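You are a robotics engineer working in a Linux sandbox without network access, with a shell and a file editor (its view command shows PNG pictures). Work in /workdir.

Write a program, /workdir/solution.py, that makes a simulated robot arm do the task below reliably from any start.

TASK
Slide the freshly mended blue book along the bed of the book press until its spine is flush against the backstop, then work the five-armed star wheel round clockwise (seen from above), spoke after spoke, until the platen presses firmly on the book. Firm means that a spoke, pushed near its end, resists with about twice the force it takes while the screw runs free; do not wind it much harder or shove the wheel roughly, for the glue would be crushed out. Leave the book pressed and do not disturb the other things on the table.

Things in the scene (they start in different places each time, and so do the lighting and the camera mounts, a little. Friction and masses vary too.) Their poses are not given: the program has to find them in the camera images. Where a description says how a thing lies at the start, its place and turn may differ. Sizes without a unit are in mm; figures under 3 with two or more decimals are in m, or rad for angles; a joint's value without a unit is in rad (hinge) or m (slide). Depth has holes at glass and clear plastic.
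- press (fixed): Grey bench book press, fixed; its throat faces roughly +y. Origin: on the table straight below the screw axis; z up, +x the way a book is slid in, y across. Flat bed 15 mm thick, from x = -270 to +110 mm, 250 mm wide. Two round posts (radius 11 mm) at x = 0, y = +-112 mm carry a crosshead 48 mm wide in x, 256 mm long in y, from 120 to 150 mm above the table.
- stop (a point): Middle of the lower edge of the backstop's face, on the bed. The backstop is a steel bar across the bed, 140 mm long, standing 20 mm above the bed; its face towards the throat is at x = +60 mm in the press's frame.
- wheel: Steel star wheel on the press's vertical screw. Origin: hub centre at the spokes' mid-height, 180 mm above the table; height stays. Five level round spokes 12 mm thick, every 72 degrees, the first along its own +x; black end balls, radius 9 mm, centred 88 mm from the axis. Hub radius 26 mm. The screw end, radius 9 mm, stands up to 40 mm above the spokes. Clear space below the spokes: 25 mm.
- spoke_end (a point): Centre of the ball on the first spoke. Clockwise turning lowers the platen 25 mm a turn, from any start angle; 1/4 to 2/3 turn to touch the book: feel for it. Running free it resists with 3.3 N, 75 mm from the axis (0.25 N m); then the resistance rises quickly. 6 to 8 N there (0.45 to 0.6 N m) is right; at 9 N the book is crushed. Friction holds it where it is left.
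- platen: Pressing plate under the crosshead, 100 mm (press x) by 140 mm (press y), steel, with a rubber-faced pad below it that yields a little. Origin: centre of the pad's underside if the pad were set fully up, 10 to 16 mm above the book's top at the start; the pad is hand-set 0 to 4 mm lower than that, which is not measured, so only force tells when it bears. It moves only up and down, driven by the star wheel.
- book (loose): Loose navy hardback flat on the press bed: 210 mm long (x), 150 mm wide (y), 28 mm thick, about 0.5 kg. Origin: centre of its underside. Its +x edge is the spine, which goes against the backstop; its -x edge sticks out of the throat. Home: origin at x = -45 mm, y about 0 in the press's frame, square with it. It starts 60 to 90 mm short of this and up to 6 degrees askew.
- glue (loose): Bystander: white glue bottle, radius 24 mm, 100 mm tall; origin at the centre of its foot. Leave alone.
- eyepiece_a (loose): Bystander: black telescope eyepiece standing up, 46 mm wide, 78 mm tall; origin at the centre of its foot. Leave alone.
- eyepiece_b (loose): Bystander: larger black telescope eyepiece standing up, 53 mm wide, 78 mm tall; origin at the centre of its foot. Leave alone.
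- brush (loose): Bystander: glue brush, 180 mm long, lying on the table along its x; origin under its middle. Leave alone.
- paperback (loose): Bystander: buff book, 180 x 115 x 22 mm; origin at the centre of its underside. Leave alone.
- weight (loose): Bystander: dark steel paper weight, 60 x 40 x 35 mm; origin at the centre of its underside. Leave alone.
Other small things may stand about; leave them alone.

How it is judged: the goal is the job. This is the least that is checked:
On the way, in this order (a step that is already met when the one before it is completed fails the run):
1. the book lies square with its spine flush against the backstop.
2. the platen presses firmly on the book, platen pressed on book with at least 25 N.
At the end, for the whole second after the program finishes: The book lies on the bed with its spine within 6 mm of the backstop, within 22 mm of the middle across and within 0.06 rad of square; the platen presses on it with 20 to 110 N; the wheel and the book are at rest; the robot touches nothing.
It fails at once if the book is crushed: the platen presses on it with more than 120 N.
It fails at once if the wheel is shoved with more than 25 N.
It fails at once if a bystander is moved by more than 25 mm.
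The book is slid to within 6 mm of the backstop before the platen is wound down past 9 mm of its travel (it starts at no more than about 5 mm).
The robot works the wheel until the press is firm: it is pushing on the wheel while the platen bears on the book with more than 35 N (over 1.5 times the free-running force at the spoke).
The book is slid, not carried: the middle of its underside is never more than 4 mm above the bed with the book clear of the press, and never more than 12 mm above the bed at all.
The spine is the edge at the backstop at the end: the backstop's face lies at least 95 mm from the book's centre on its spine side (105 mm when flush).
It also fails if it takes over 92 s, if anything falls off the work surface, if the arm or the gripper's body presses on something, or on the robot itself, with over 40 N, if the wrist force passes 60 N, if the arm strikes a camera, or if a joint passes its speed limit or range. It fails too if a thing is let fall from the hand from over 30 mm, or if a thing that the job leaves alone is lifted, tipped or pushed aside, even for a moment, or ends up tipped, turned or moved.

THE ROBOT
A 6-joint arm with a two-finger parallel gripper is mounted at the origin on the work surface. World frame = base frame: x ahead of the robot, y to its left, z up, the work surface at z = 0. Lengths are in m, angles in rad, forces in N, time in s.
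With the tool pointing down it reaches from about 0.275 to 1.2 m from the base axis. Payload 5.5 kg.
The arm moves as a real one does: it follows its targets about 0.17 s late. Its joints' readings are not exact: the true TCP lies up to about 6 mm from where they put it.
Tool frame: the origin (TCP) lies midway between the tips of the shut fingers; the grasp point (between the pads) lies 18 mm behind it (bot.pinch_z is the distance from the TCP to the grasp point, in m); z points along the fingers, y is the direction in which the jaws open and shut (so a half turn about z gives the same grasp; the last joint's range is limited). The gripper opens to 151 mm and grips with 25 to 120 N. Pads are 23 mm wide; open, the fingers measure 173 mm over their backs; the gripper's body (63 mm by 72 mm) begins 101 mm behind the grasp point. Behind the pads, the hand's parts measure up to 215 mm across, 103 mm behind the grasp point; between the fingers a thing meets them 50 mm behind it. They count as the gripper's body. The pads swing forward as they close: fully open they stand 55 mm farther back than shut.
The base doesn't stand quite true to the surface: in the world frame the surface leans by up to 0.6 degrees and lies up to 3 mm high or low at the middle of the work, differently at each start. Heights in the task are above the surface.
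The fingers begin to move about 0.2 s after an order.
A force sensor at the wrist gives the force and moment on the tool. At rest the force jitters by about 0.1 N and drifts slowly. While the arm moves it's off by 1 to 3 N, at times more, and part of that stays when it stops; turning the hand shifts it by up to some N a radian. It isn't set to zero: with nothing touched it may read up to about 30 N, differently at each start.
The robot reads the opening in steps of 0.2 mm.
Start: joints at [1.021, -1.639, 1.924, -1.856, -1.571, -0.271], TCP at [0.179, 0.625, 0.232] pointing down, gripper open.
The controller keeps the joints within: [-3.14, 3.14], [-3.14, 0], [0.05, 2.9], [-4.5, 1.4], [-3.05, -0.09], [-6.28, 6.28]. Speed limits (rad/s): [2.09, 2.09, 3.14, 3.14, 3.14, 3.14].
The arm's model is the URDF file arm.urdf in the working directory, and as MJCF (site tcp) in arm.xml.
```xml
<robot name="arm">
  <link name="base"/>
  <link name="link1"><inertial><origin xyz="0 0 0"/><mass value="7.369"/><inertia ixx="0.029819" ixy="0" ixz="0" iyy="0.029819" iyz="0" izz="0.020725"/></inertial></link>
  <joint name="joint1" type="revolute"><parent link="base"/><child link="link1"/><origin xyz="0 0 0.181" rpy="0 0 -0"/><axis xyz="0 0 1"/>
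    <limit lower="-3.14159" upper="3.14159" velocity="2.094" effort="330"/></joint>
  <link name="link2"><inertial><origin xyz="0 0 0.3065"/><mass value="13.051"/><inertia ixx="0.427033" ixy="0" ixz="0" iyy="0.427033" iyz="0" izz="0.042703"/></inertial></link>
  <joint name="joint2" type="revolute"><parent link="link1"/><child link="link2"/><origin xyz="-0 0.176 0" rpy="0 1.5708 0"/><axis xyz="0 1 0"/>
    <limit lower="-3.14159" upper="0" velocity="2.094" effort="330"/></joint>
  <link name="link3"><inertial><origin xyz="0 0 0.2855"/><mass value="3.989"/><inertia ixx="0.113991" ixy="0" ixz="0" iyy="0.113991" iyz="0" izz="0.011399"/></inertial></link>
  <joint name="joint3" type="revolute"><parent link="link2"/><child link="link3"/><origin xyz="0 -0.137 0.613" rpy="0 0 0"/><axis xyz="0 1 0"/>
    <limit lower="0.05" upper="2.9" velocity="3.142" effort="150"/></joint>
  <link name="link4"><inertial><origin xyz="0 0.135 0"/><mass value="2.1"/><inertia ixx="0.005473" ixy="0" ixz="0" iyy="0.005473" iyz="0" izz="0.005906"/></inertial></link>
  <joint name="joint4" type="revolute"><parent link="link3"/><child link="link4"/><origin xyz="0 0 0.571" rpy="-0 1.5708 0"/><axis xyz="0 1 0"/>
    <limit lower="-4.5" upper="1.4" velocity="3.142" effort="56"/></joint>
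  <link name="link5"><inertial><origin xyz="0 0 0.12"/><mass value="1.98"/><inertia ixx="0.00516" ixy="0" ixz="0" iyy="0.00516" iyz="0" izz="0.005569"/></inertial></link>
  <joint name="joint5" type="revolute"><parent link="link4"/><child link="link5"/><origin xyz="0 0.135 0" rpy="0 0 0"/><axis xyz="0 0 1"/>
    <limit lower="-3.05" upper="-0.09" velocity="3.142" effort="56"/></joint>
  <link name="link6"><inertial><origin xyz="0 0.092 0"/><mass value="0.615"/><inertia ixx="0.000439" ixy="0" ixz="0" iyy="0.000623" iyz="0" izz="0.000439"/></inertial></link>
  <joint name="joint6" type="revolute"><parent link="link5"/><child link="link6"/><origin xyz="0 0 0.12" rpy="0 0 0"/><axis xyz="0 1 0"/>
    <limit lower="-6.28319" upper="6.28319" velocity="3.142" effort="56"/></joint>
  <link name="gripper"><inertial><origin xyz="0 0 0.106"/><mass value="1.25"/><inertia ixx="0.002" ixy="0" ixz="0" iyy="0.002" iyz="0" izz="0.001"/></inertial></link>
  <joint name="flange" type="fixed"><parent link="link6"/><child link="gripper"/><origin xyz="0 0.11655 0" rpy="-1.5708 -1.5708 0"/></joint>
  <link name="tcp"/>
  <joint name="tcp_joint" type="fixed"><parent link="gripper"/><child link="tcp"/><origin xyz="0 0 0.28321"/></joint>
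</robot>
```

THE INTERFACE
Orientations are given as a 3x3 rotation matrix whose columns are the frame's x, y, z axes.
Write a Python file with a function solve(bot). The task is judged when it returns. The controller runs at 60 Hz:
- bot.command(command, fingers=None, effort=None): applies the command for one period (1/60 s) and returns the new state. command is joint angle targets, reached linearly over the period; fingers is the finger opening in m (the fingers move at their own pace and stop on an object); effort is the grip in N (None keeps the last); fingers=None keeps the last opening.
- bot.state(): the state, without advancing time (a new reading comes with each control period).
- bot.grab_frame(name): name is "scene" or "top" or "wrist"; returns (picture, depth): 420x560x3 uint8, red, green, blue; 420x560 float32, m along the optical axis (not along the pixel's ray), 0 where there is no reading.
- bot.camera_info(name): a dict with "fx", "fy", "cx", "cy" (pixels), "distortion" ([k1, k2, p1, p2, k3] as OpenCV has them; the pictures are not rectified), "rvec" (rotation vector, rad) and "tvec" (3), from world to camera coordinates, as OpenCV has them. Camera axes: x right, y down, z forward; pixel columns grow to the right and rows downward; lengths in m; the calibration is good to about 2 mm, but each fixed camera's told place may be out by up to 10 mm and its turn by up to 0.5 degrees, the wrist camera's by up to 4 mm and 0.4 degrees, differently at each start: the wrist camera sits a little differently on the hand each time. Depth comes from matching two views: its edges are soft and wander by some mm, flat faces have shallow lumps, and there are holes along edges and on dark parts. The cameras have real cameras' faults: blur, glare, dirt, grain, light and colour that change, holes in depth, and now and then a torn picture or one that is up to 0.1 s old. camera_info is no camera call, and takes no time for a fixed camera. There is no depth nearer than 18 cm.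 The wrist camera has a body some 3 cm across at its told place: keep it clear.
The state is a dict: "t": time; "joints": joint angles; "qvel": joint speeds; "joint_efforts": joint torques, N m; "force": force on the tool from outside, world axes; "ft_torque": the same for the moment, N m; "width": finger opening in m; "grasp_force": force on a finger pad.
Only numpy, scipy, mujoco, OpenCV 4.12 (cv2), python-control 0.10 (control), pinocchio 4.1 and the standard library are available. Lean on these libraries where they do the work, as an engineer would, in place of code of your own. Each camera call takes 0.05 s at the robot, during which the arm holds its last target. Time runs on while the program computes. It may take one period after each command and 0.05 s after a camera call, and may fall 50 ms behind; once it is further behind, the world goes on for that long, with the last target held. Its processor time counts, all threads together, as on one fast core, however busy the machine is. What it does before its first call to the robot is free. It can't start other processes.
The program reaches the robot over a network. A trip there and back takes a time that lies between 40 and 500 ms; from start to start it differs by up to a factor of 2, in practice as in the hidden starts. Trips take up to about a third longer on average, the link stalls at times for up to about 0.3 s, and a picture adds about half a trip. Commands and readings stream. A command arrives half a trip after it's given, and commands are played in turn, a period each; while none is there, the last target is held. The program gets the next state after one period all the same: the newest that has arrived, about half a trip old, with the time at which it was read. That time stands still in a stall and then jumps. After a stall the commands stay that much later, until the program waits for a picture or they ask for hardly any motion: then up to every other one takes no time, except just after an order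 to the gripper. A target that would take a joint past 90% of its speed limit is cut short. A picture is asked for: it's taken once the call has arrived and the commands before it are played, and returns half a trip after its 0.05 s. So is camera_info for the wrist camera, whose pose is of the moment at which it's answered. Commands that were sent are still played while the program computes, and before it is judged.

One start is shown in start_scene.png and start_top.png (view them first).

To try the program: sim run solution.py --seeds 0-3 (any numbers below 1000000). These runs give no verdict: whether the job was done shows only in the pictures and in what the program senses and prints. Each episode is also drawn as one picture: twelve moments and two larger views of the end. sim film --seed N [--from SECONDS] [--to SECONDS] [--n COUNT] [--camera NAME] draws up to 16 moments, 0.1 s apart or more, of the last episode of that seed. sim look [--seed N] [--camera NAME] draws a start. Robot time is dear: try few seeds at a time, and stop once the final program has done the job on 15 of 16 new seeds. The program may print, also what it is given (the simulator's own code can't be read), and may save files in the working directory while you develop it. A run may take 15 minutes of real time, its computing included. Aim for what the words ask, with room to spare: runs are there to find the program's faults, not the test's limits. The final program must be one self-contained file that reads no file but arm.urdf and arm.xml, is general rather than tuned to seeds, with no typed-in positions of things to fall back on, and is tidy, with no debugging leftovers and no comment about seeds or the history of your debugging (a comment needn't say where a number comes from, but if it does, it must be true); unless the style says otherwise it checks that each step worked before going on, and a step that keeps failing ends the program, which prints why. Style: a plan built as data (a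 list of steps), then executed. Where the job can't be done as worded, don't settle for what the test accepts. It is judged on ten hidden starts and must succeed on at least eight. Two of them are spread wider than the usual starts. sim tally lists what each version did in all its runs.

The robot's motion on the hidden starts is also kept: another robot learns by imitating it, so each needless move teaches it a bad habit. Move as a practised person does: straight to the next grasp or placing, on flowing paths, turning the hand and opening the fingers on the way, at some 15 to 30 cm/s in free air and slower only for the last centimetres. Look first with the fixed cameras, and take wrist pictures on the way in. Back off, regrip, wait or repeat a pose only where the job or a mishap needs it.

```bash
cd /workdir; ls -la; cat arm.xml; sim --help; nproc
```

View /workdir/start_scene.png

View /workdir/start_top.png

```text
total 696
drwxr-xr-x  3 agent agent   4096 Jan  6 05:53 .
drwxr-xr-x 23 root  root    4096 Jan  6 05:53 ..
-rw-r--r--  1 agent agent   2863 Jan  1  1970 arm.urdf
-rw-r--r--  1 agent agent   1917 Jan  1  1970 arm.xml
drwxr-xr-x  2 agent agent   4096 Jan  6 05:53 pics
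-rw-r--r--  1 agent agent 425350 Jan  1  1970 start_scene.png
-rw-r--r--  1 agent agent 263551 Jan  1  1970 start_top.png
<mujoco model="arm">
  <compiler angle="radian" eulerseq="XYZ"/>
  <worldbody>
    <body name="link1" pos="0 0 0.181" euler="0 0 -0">
      <joint name="joint1" axis="0 0 1" range="-3.14159 3.14159" armature="7.42"/>
      <inertial pos="0 0 0" mass="7.369" fullinertia="0.029819 0.029819 0.020725 0 0 0"/>
      <body name="link2" pos="-0 0.176 0" euler="0 1.5708 0">
        <joint name="joint2" axis="0 1 0" range="-3.14159 0" armature="7.43"/>
        <inertial pos="0 0 0.3065" mass="13.051" fullinertia="0.427033 0.427033 0.042703 0 0 0"/>
        <body name="link3" pos="0 -0.137 0.613" euler="0 0 0">
          <joint name="joint3" axis="0 1 0" range="0.05 2.9" armature="2.79"/>
          <inertial pos="0 0 0.2855" mass="3.989" fullinertia="0.113991 0.113991 0.011399 0 0 0"/>
          <body name="link4" pos="0 0 0.571" euler="-0 1.5708 0">
            <joint name="joint4" axis="0 1 0" range="-4.5 1.4" armature="0.85"/>
            <inertial pos="0 0.135 0" mass="2.1" fullinertia="0.005473 0.005473 0.005906 0 0 0"/>
            <body name="link5" pos="0 0.135 0" euler="0 0 0">
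              <joint name="joint5" axis="0 0 1" range="-3.05 -0.09" armature="0.842"/>
              <inertial pos="0 0 0.12" mass="1.98" fullinertia="0.00516 0.00516 0.005569 0 0 0"/>
              <body name="link6" pos="0 0 0.12" euler="0 0 0">
                <joint name="joint6" axis="0 1 0" range="-6.28319 6.28319" armature="0.833"/>
                <inertial pos="0 0.092 0" mass="0.615" fullinertia="0.000439 0.000623 0.000439 0 0 0"/>
                <body name="gripper" pos="0 0.11655 0" euler="-1.5708 -1.5708 0">
                  <inertial pos="0 0 0.106" mass="1.25" diaginertia="0.002 0.002 0.001"/>
                  <site name="tcp" pos="0 0 0.28321"/>
                </body>
              </body>
            </body>
          </body>
        </body>
      </body>
    </body>
  </worldbody>
</mujoco>usage: sim [-h] {run,look,film,tally} ...

positional arguments:
  {run,look,film,tally}

options:
  -h, --help            show this help message and exit
4
```

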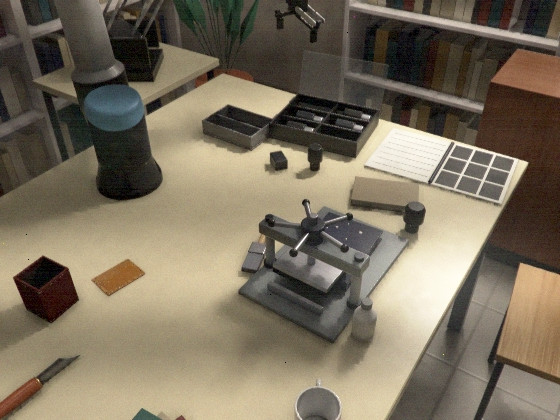

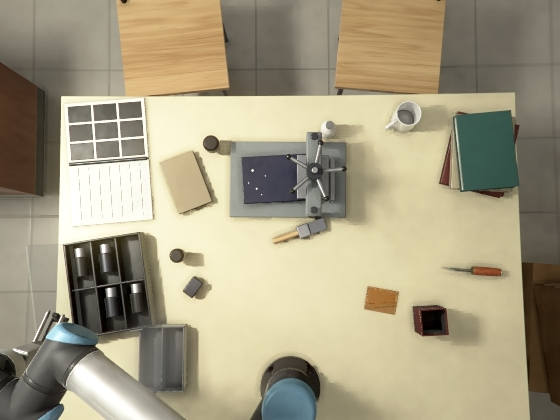

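```bash
cd /workdir; sim run --help; sim look --help; sim film --help; ls pics; python3 -c "import matplotlib; print(matplotlib.__version__)"; python3 -V
cat > probe.py <<'E'
import numpy as np, pickle,time
def solve(bot):
    s=bot.state(); print(s, bot.pinch_z, [a for a in dir(bot) if a[0]!='_'])
    out={}
    for n in ['top','scene','wrist','top','scene']:
        f=bot.grab_frame(n); c=bot.camera_info(n)
        out.setdefault(n,[]).append((f,c)); print(n,bot.state()['t'],c)
    out['s']=bot.state()
    pickle.dump(out,open('data/p_%d.pkl'%int(time.time()*1000),'wb'))
E
mkdir -p data; sim run probe.py --seeds 0-3; ls data pics
```

```text
usage: sim run [-h] [--seeds SEEDS] [--film] program

positional arguments:
  program

options:
  -h, --help     show this help message and exit
  --seeds SEEDS
  --film
usage: sim look [-h] [--seed SEED] [--camera CAMERA]

options:
  -h, --help       show this help message and exit
  --seed SEED
  --camera CAMERA
usage: sim film [-h] [--seed SEED] [--from START] [--to STOP] [--n N]
                [--camera CAMERA]

options:
  -h, --help       show this help message and exit
  --seed SEED
  --from START
  --to STOP
  --n N
  --camera CAMERA
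3.11.2
Python 3.13.15
seed 0: ran (2.13 s)
  peaks (forces smoothed over 0.04 s; joint_speed as a share of its limit): {'wrist_N': 0.03, 'joint_speed': 0.0}
  printed:
    {'t': 0.0, 'joints': array([ 1.02099723, -1.63870133,  1.92420503, -1.85629906, -1.57080126,
           -0.27100707]), 'qvel': array([ 0.00128846, -0.0007554 , -0.0018244 , -0.00131851, -0.00147728,
           -0.00012205]), 'joint_efforts': array([ 2.84885969e-02, -4.10728757e+01, -4.70131031e+01, -4.50358603e+00,
           -2.59921446e-02,  2.71470610e-03]), 'force': array([  5.8580378 ,  11.24635778, -18.83683272]), 'ft_torque': array([ 0.29199239, -0.35444424, -0.11961154]), 'grasp_force': 0.0, 'width': 0.15088} 0.018 ['PlanningError', 'camera_info', 'command', 'grab_frame', 'pinch_z', 'state']
    top 0.1083 {'fx': 525.4375, 'fy': 525.4375, 'cx': 290.52500000000003, 'cy': 213.35, 'distortion': array([0.0734, 0.    , 0.    , 0.    , 0.    ]), 'rvec': array([ 2.16925069, -2.19188662,  0.07793038]), 'tvec': array([-0.00595627,  0.55723974,  1.67291667])}
    scene 0.25 {'fx': 539.5833333333334, 'fy': 539.5833333333334, 'cx': 279.5, 'cy': 209.5, 'distortion': array([0., 0., 0., 0., 0.]), 'rvec': array([ 2.17225425,  0.64702318, -0.30489758]), 'tvec': array([-0.45016737, -0.08234491,  1.59391554])}
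    wrist 0.5167 {'fx': 202.5825370675453, 'fy': 202.6724876441516, 'cx': 280.9322899505766, 'cy': 210.69703459637563, 'distortion': array([0., 0., 0., 0., 0.]), 'rvec': array([-2.78508513,  0.39098608,  0.06572223]), 'tvec': array([-0.0104797 ,  0.5490273 ,  0.66987537])}
    top 0.6583 {'fx': 525.4375, 'fy': 525.4375, 'cx': 290.52500000000003, 'cy': 213.35, 'distortion': array([0.0734, 0.    , 0.    , 0.    , 0.    ]), 'rvec': array([ 2.16925069, -2.19188662,  0.07793038]), 'tvec': array([-0.00595627,  0.55723974,  1.67291667])}
    scene 0.8083 {'fx': 539.5833333333334, 'fy': 539.5833333333334, 'cx': 279.5, 'cy': 209.5, 'distortion': array([0., 0., 0., 0., 0.]), 'rvec': array([ 2.17225425,  0.64702318, -0.30489758]), 'tvec': array([-0.45016737, -0.08234491,  1.59391554])}
seed 1: ran (1.91 s)
  peaks (forces smoothed over 0.04 s; joint_speed as a share of its limit): {'wrist_N': 0.04, 'joint_speed': 0.0}
  printed:
    {'t': 0.0, 'joints': array([ 1.0210006 , -1.63869825,  1.92420037, -1.85630232, -1.57080029,
           -0.27099829]), 'qvel': array([-0.00027072,  0.00056816, -0.00133037, -0.00065071,  0.00301321,
            0.00128948]), 'joint_efforts': array([-4.41620666e-01, -4.02977793e+01, -4.71594335e+01, -4.53233855e+00,
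           -3.03960236e-02,  5.99472743e-03]), 'force': array([  1.6712351 , -10.73060077,  -4.85757812]), 'ft_torque': array([-0.11245461,  0.0426483 , -0.11579818]), 'grasp_force': 0.0, 'width': 0.15088} 0.018 ['PlanningError', 'camera_info', 'command', 'grab_frame', 'pinch_z', 'state']
    top 0.1 {'fx': 525.4375, 'fy': 525.4375, 'cx': 290.52500000000003, 'cy': 213.35, 'distortion': array([0.0734, 0.    , 0.    , 0.    , 0.    ]), 'rvec': array([ 2.1594713 , -2.20428678,  0.07675921]), 'tvec': array([0.01974772, 0.54557184, 1.6913933 ])}
    scene 0.2167 {'fx': 539.5833333333334, 'fy': 539.5833333333334, 'cx': 279.5, 'cy': 209.5, 'distortion': array([0., 0., 0., 0., 0.]), 'rvec': array([ 2.14693405,  0.63036091, -0.31314597]), 'tvec': array([-0.45583733, -0.07933623,  1.58509376])}
    wrist 0.3667 {'fx': 202.5825370675453, 'fy': 202.6724876441516, 'cx': 280.9322899505766, 'cy': 210.69703459637563, 'distortion': array([0., 0., 0., 0., 0.]), 'rvec': array([-2.78508487,  0.39098626,  0.06572248]), 'tvec': array([-0.01047676,  0.5490273 ,  0.66987579])}
    top 0.4833 {'fx': 525.4375, 'fy': 525.4375, 'cx': 290.52500000000003, 'cy': 213.35, 'distortion': array([0.0734, 0.    , 0.    , 0.    , 0.    ]), 'rvec': array([ 2.1594713 , -2.20428678,  0.07675921]), 'tvec': array([0.01974772, 0.54557184, 1.6913933 ])}
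    scene 0.5917 {'fx': 539.5833333333334, 'fy': 539.5833333333334, 'cx': 279.5, 'cy': 209.5, 'distortion': array([0., 0., 0., 0., 0.]), 'rvec': array([ 2.14693405,  0.63036091, -0.31314597]), 'tvec': array([-0.45583733, -0.07933623,  1.58509376])}
seed 2: ran (1.99 s)
  peaks (forces smoothed over 0.04 s; joint_speed as a share of its limit): {'wrist_N': 0.03, 'joint_speed': 0.0}
  printed:
    {'t': 0.0, 'joints': array([ 1.02100494, -1.63869811,  1.92420254, -1.85629943, -1.57080386,
           -0.2709957 ]), 'qvel': array([-0.00061782, -0.00091126,  0.00151051,  0.00019341,  0.00152058,
           -0.001251  ]), 'joint_efforts': array([ 1.40565421e-01, -4.12677285e+01, -4.69772077e+01, -4.49705324e+00,
           -2.24346239e-02, -4.56785767e-03]), 'force': array([ -0.4381047 ,  -4.08152874, -16.16768772]), 'ft_torque': array([ 0.1239158 ,  0.22798001, -0.05925465]), 'grasp_force': 0.0, 'width': 0.15088} 0.018 ['PlanningError', 'camera_info', 'command', 'grab_frame', 'pinch_z', 'state']
    top 0.1 {'fx': 525.4375, 'fy': 525.4375, 'cx': 290.52500000000003, 'cy': 213.35, 'distortion': array([0.0734, 0.    , 0.    , 0.    , 0.    ]), 'rvec': array([ 2.19664774, -2.17051017,  0.10305663]), 'tvec': array([-0.01875312,  0.56058347,  1.69577832])}
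    scene 0.225 {'fx': 539.5833333333334, 'fy': 539.5833333333334, 'cx': 279.5, 'cy': 209.5, 'distortion': array([0., 0., 0., 0., 0.]), 'rvec': array([ 2.17833111,  0.63959454, -0.32515472]), 'tvec': array([-0.45060914, -0.09588608,  1.58563425])}
    wrist 0.4167 {'fx': 202.5825370675453, 'fy': 202.6724876441516, 'cx': 280.9322899505766, 'cy': 210.69703459637563, 'distortion': array([0., 0., 0., 0., 0.]), 'rvec': array([-2.7850852 ,  0.39098632,  0.06572222]), 'tvec': array([-0.01047537,  0.54902537,  0.66987658])}
    top 0.5417 {'fx': 525.4375, 'fy': 525.4375, 'cx': 290.52500000000003, 'cy': 213.35, 'distortion': array([0.0734, 0.    , 0.    , 0.    , 0.    ]), 'rvec': array([ 2.19664774, -2.17051017,  0.10305663]), 'tvec': array([-0.01875312,  0.56058347,  1.69577832])}
    scene 0.6667 {'fx': 539.5833333333334, 'fy': 539.5833333333334, 'cx': 279.5, 'cy': 209.5, 'distortion': array([0., 0., 0., 0., 0.]), 'rvec': array([ 2.17833111,  0.63959454, -0.32515472]), 'tvec': array([-0.45060914, -0.09588608,  1.58563425])}
seed 3: ran (2.06 s)
  peaks (forces smoothed over 0.04 s; joint_speed as a share of its limit): {'wrist_N': 0.04, 'joint_speed': 0.0}
  printed:
    {'t': 0.0, 'joints': array([ 1.02100164, -1.63869881,  1.92419923, -1.85629951, -1.57079597,
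           -0.27100028]), 'qvel': array([-7.93899553e-04,  8.90409781e-04,  6.81759156e-04,  9.58870446e-04,
            2.82715861e-05, -1.00489755e-03]), 'joint_efforts': array([ 5.34123981e-01, -4.13418476e+01, -4.69650511e+01, -4.48687944e+00,
            9.06241737e-03, -1.01003479e-03]), 'force': array([ 5.31111599e+00, -4.79724730e-03,  5.28333008e-01]), 'ft_torque': array([-0.00520066, -0.06876714, -0.03145231]), 'grasp_force': 0.0, 'width': 0.15088} 0.018 ['PlanningError', 'camera_info', 'command', 'grab_frame', 'pinch_z', 'state']
    top 0.1 {'fx': 525.4375, 'fy': 525.4375, 'cx': 290.52500000000003, 'cy': 213.35, 'distortion': array([0.0734, 0.    , 0.    , 0.    , 0.    ]), 'rvec': array([ 2.20909782, -2.15797982,  0.06773416]), 'tvec': array([-0.00389876,  0.53328352,  1.69949912])}
    scene 0.2417 {'fx': 539.5833333333334, 'fy': 539.5833333333334, 'cx': 279.5, 'cy': 209.5, 'distortion': array([0., 0., 0., 0., 0.]), 'rvec': array([ 2.18029223,  0.66000027, -0.30416649]), 'tvec': array([-0.44757764, -0.11842179,  1.59194179])}
    wrist 0.45 {'fx': 202.5825370675453, 'fy': 202.6724876441516, 'cx': 280.9322899505766, 'cy': 210.69703459637563, 'distortion': array([0., 0., 0., 0., 0.]), 'rvec': array([-2.78508504,  0.39098593,  0.06572216]), 'tvec': array([-0.01047865,  0.5490273 ,  0.6698756 ])}
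    top 0.5917 {'fx': 525.4375, 'fy': 525.4375, 'cx': 290.52500000000003, 'cy': 213.35, 'distortion': array([0.0734, 0.    , 0.    , 0.    , 0.    ]), 'rvec': array([ 2.20909782, -2.15797982,  0.06773416]), 'tvec': array([-0.00389876,  0.53328352,  1.69949912])}
    scene 0.725 {'fx': 539.5833333333334, 'fy': 539.5833333333334, 'cx': 279.5, 'cy': 209.5, 'distortion': array([0., 0., 0., 0., 0.]), 'rvec': array([ 2.18029223,  0.66000027, -0.30416649]), 'tvec': array([-0.44757764, -0.11842179,  1.59194179])}
4 run
data:
p_1799214830411.pkl
p_1799214830605.pkl
p_1799214830869.pkl
p_1799214831111.pkl

pics:
```

```bash
cd /workdir; cat > v.py <<'E'
import pickle,glob,cv2,numpy as np,matplotlib; matplotlib.use('Agg'); import matplotlib.pyplot as plt
fs=sorted(glob.glob('data/p_*.pkl'))
def cloud(d,c):
    K=np.array([[c['fx'],0,c['cx']],[0,c['fy'],c['cy']],[0,0,1]])
    uv=np.stack(np.meshgrid(np.arange(560),np.arange(420)),-1).reshape(-1,1,2).astype(np.float32)
    n=cv2.undistortPoints(uv,K,c['distortion']).reshape(420,560,2)
    P=np.dstack([n*d[...,None],d]); R=cv2.Rodrigues(c['rvec'])[0]
    W=(P-c['tvec'])@R; W[d==0]=np.nan; return W
if __name__=='__main__':
  fig,a=plt.subplots(4,4,figsize=(20,16))
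  for i,f in enumerate(fs):
    o=pickle.load(open(f,'rb'))
    for j,(n,sl) in enumerate([('top',np.s_[100:270,180:400]),('scene',np.s_[170:360,200:450])]):
        (im,d),c=o[n][0]; W=cloud(d,c)
        a[i,2*j].imshow(im[sl]); a[i,2*j+1].imshow(W[sl][...,2],vmin=-.02,vmax=.22,cmap='turbo')
  plt.tight_layout(); plt.savefig('a.png',dpi=90)
  (im,d),c=o['wrist'][0]; cv2.imwrite('b.png',im[...,::-1])
  import mujoco
  m=mujoco.MjModel.from_xml_path('arm.xml'); D=mujoco.MjData(m); D.qpos[:]=o['s']['joints']; mujoco.mj_forward(m,D)
  Rt=D.site_xmat[0].reshape(3,3); p=D.site_xpos[0]; R=cv2.Rodrigues(c['rvec'])[0]
  print(Rt,p); print(Rt.T@R.T, Rt.T@(-R.T@c['tvec']-p))
  for n in ['top','scene']:
    c=o[n][0][1]; print(-cv2.Rodrigues(c['rvec'])[0].T@c['tvec'])
E
python3 v.py
```

View /workdir/a.png

View /workdir/b.png

```text
[[ 2.75197650e-01  9.61387671e-01  1.76419121e-06]
 [ 9.61387671e-01 -2.75197650e-01 -6.70557454e-06]
 [-5.96115541e-06  3.54143003e-06 -1.00000000e+00]] [0.17889181 0.62491325 0.23200901]
[[-1.85202433e-04 -9.45489713e-01 -3.25651913e-01]
 [ 9.99999964e-01 -1.11488469e-04 -2.45019983e-04]
 [ 1.95357440e-04 -3.25651946e-01  9.45489699e-01]] [ 0.0872308   0.0106945  -0.22255352]
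[ 0.42870307 -0.01857234  1.71028376]
[ 1.08010181 -0.83989363  0.93699353]
```

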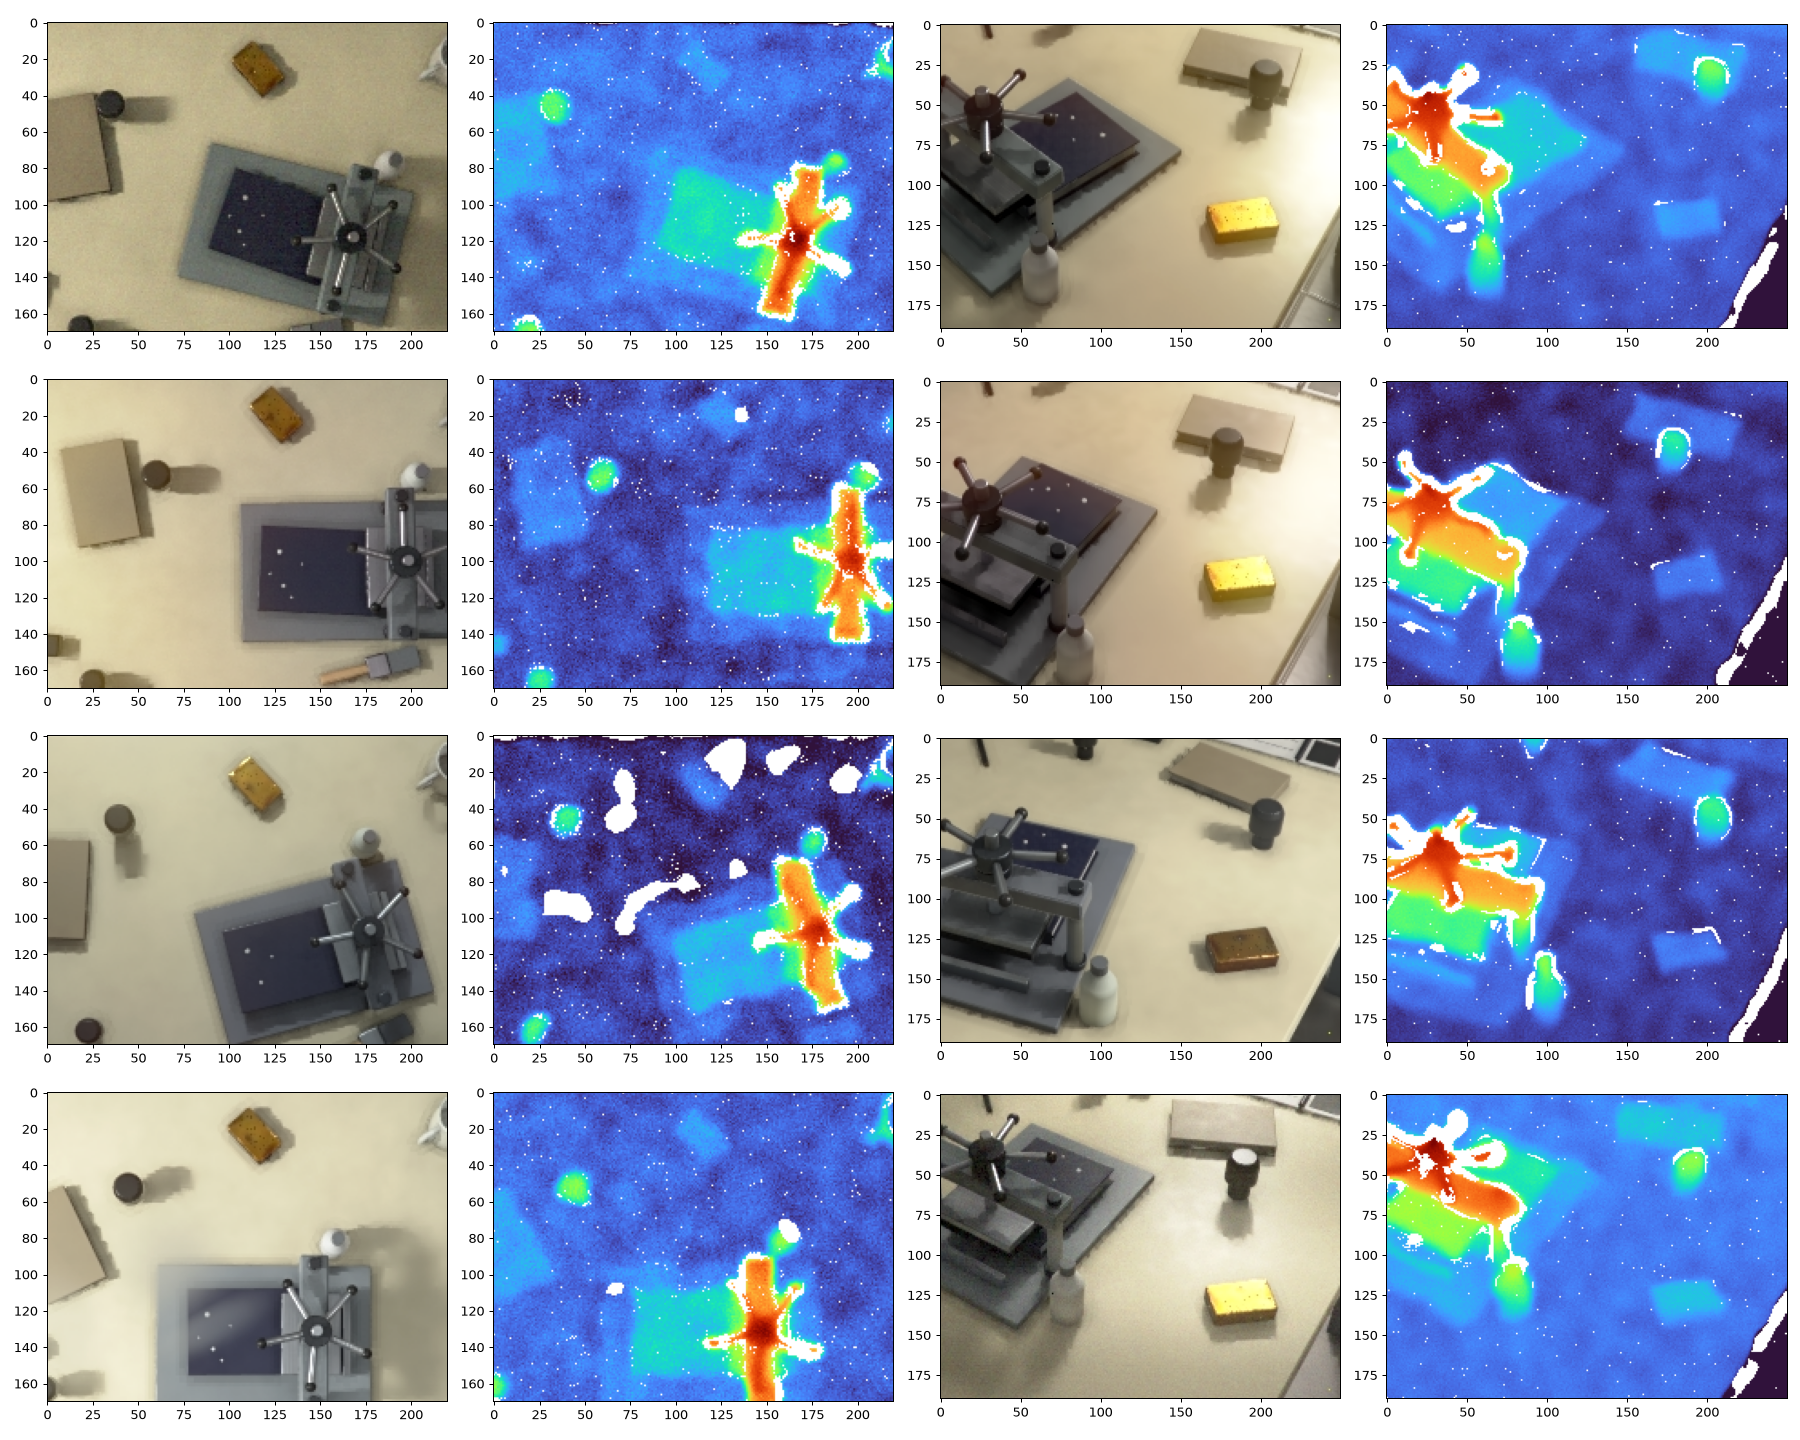

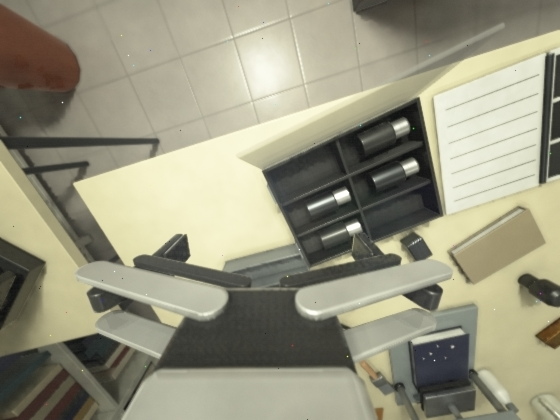

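```bash
cd /workdir; cat > per.py <<'E'
import cv2, numpy as np
from scipy.ndimage import gaussian_filter1d, map_coordinates
from scipy.optimize import least_squares
cv2.setNumThreads(1)
BED_X, BED_HALF_Y, BED_TOP = (-0.270, 0.110), 0.125, 0.015
BOOK_HALF, BOOK_TOP = (0.105, 0.075), 0.043
WHEEL_Z, BALL_R, PITCH = 0.180, 0.088, 2*np.pi/5
class StepFailed(Exception): pass

def rot_z(a):
    c, s = np.cos(a), np.sin(a)
    return np.array([[c, -s, 0], [s, c, 0], [0, 0, 1.0]])

def place(pose, points):
    """Points given in the frame pose = (x, y, z, yaw), expressed in its parent frame."""
    return np.asarray(points) @ rot_z(pose[3]).T + pose[:3]

class View:
    """One picture with its depth and calibration."""
    def __init__(self, frame, info):
        self.image, self.depth = frame[0].astype(np.float32), frame[1]
        self.K = np.array([[info["fx"], 0, info["cx"]], [0, info["fy"], info["cy"]], [0, 0, 1]])
        self.dist = np.asarray(info["distortion"], float)
        self.rvec, self.tvec = np.asarray(info["rvec"], float), np.asarray(info["tvec"], float)
        self.R = cv2.Rodrigues(self.rvec)[0]

    def project(self, points):
        p = points @ self.R.T + self.tvec
        n = p[..., :2] / p[..., 2:]
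        r2 = (n*n).sum(-1, keepdims=True)
        k1,k2,_,_,k3 = self.dist
        return n*(1+r2*(k1+r2*(k2+r2*k3))) * self.K[[0,1],[0,1]] + self.K[:2,2]

    def colours(self, points):
        uv = self.project(points).astype(np.float32)
        flat = uv.reshape(-1, uv.shape[-2], 2)
        return cv2.remap(self.image, flat, None, cv2.INTER_LINEAR, borderMode=cv2.BORDER_REPLICATE).reshape(*uv.shape[:-1], 3)

    def cloud(self, step=1):
        v, u = np.nonzero(self.depth[::step, ::step] > 0)
        u, v = u*step, v*step
        rays = cv2.undistortPoints(np.c_[u, v].astype(np.float32)[:, None], self.K, self.dist)[:, 0]
        return (np.c_[rays, np.ones(len(u))] * self.depth[v, u, None] - self.tvec) @ self.R

def table_plane(cloud):
    pts = cloud[np.abs(cloud[:, 2]) < 0.05][::5]
    A = np.c_[pts[:, :2], np.ones(len(pts))]
    plane = np.array([0, 0, np.median(pts[:, 2])])
    for band in (0.02, 0.012, 0.008, 0.008):
        near = np.abs(A @ plane - pts[:, 2]) < band
        plane = np.linalg.lstsq(A[near], pts[near, 2], rcond=None)[0]
    return plane

def press_height(x, y):
    h = np.zeros_like(x)
    h[(x > BED_X[0]) & (x < BED_X[1]) & (abs(y) < BED_HALF_Y)] = BED_TOP
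    h[(x > -0.225) & (x < 0) & (abs(y) < BOOK_HALF[1])] = BOOK_TOP
    h[(abs(x) < 0.05) & (abs(y) < 0.07)] = 0.08
    h[(abs(x) < 0.024) & (abs(y) < 0.128)] = 0.15
    h[np.hypot(x, y) < 0.03] = 0.19
    return h

def find_press(view):
    cloud = view.cloud()
    plane = table_plane(cloud)
    height = cloud[:, 2] - cloud[:, :2] @ plane[:2] - plane[2]
    cell, corner, n = 0.008, np.array([0.0, -0.8]), (175, 200)
    ij = np.floor((cloud[:, :2] - corner)/cell).astype(int)
    ok = (ij >= 0).all(1) & (ij < n).all(1) & (height > -0.03) & (height < 0.25)
    grid = np.zeros(n, np.float32)
    np.maximum.at(grid, tuple(ij[ok].T), height[ok].astype(np.float32))
    half = 32
    gx, gy = np.mgrid[-half:half+1, -half:half+1]*cell
    best = (-1,)
    for yaw in -np.pi/2 + np.radians(np.arange(-60, 61, 3)):
        c, s = np.cos(yaw), np.sin(yaw)
        x, y = c*gx + s*gy, c*gy - s*gx
        score = cv2.matchTemplate(grid, press_height(x, y).astype(np.float32), cv2.TM_CCOEFF_NORMED)
        _, peak, _, (j, i) = cv2.minMaxLoc(score)
        if peak > best[0]: best = (peak, corner + (np.array([i, j]) + half + 0.5)*cell, yaw)
    peak, xy, yaw = best
    return np.array([*xy, xy @ plane[:2] + plane[2], yaw]), peak, plane
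E
cat > t1.py <<'E'
from per import *; import pickle,glob,time,matplotlib; matplotlib.use('Agg'); import matplotlib.pyplot as plt
fig,a=plt.subplots(4,3,figsize=(21,18))
for i,f in enumerate(sorted(glob.glob('data/p_*.pkl'))):
    o=pickle.load(open(f,'rb')); v=View(*o['top'][0]); t=time.time(); p,pk,pl=find_press(v); print(p,pk,pl,time.time()-t)
    gy,gx=np.mgrid[.17:-.17:-.001,-.31:.15:.001]
    for j,z in enumerate([.015,.18]):
        im=v.colours(place(p,np.dstack([gx,gy,gx*0+z])))
        a[i,j].imshow(im/255,extent=[-.31,.15,-.17,.17])
        if j==0:
            a[i,0].plot([-.27,.11,.11,-.27,-.27],[-.125,-.125,.125,.125,-.125],'r',lw=.5)
            a[i,2].imshow(np.log(im[...,2]+5)-np.log(im[...,0]+im[...,1]+10))
        else: a[i,1].plot(0,0,'r+')
plt.tight_layout(); plt.savefig('a.png',dpi=80)
E
python3 t1.py
```

View /workdir/a.png

```text
[ 0.532      -0.18        0.01044546 -1.83259571] 0.9098597168922424 [0.00620846 0.01200133 0.0093028 ] 0.16782379150390625
[ 5.64000000e-01 -2.44000000e-01  1.32828016e-03 -1.51843645e+00] 0.8820987939834595 [ 0.00946393  0.00012673 -0.00397845] 0.12054634094238281
[ 0.548      -0.188      -0.00571226 -1.36135682] 0.9018315672874451 [-0.00959973  0.01012379  0.00145167] 0.11364912986755371
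[ 0.492      -0.116       0.00836388 -1.6231562 ] 0.902431070804596 [-0.00143858  0.01135573  0.01038893] 0.14384150505065918
```

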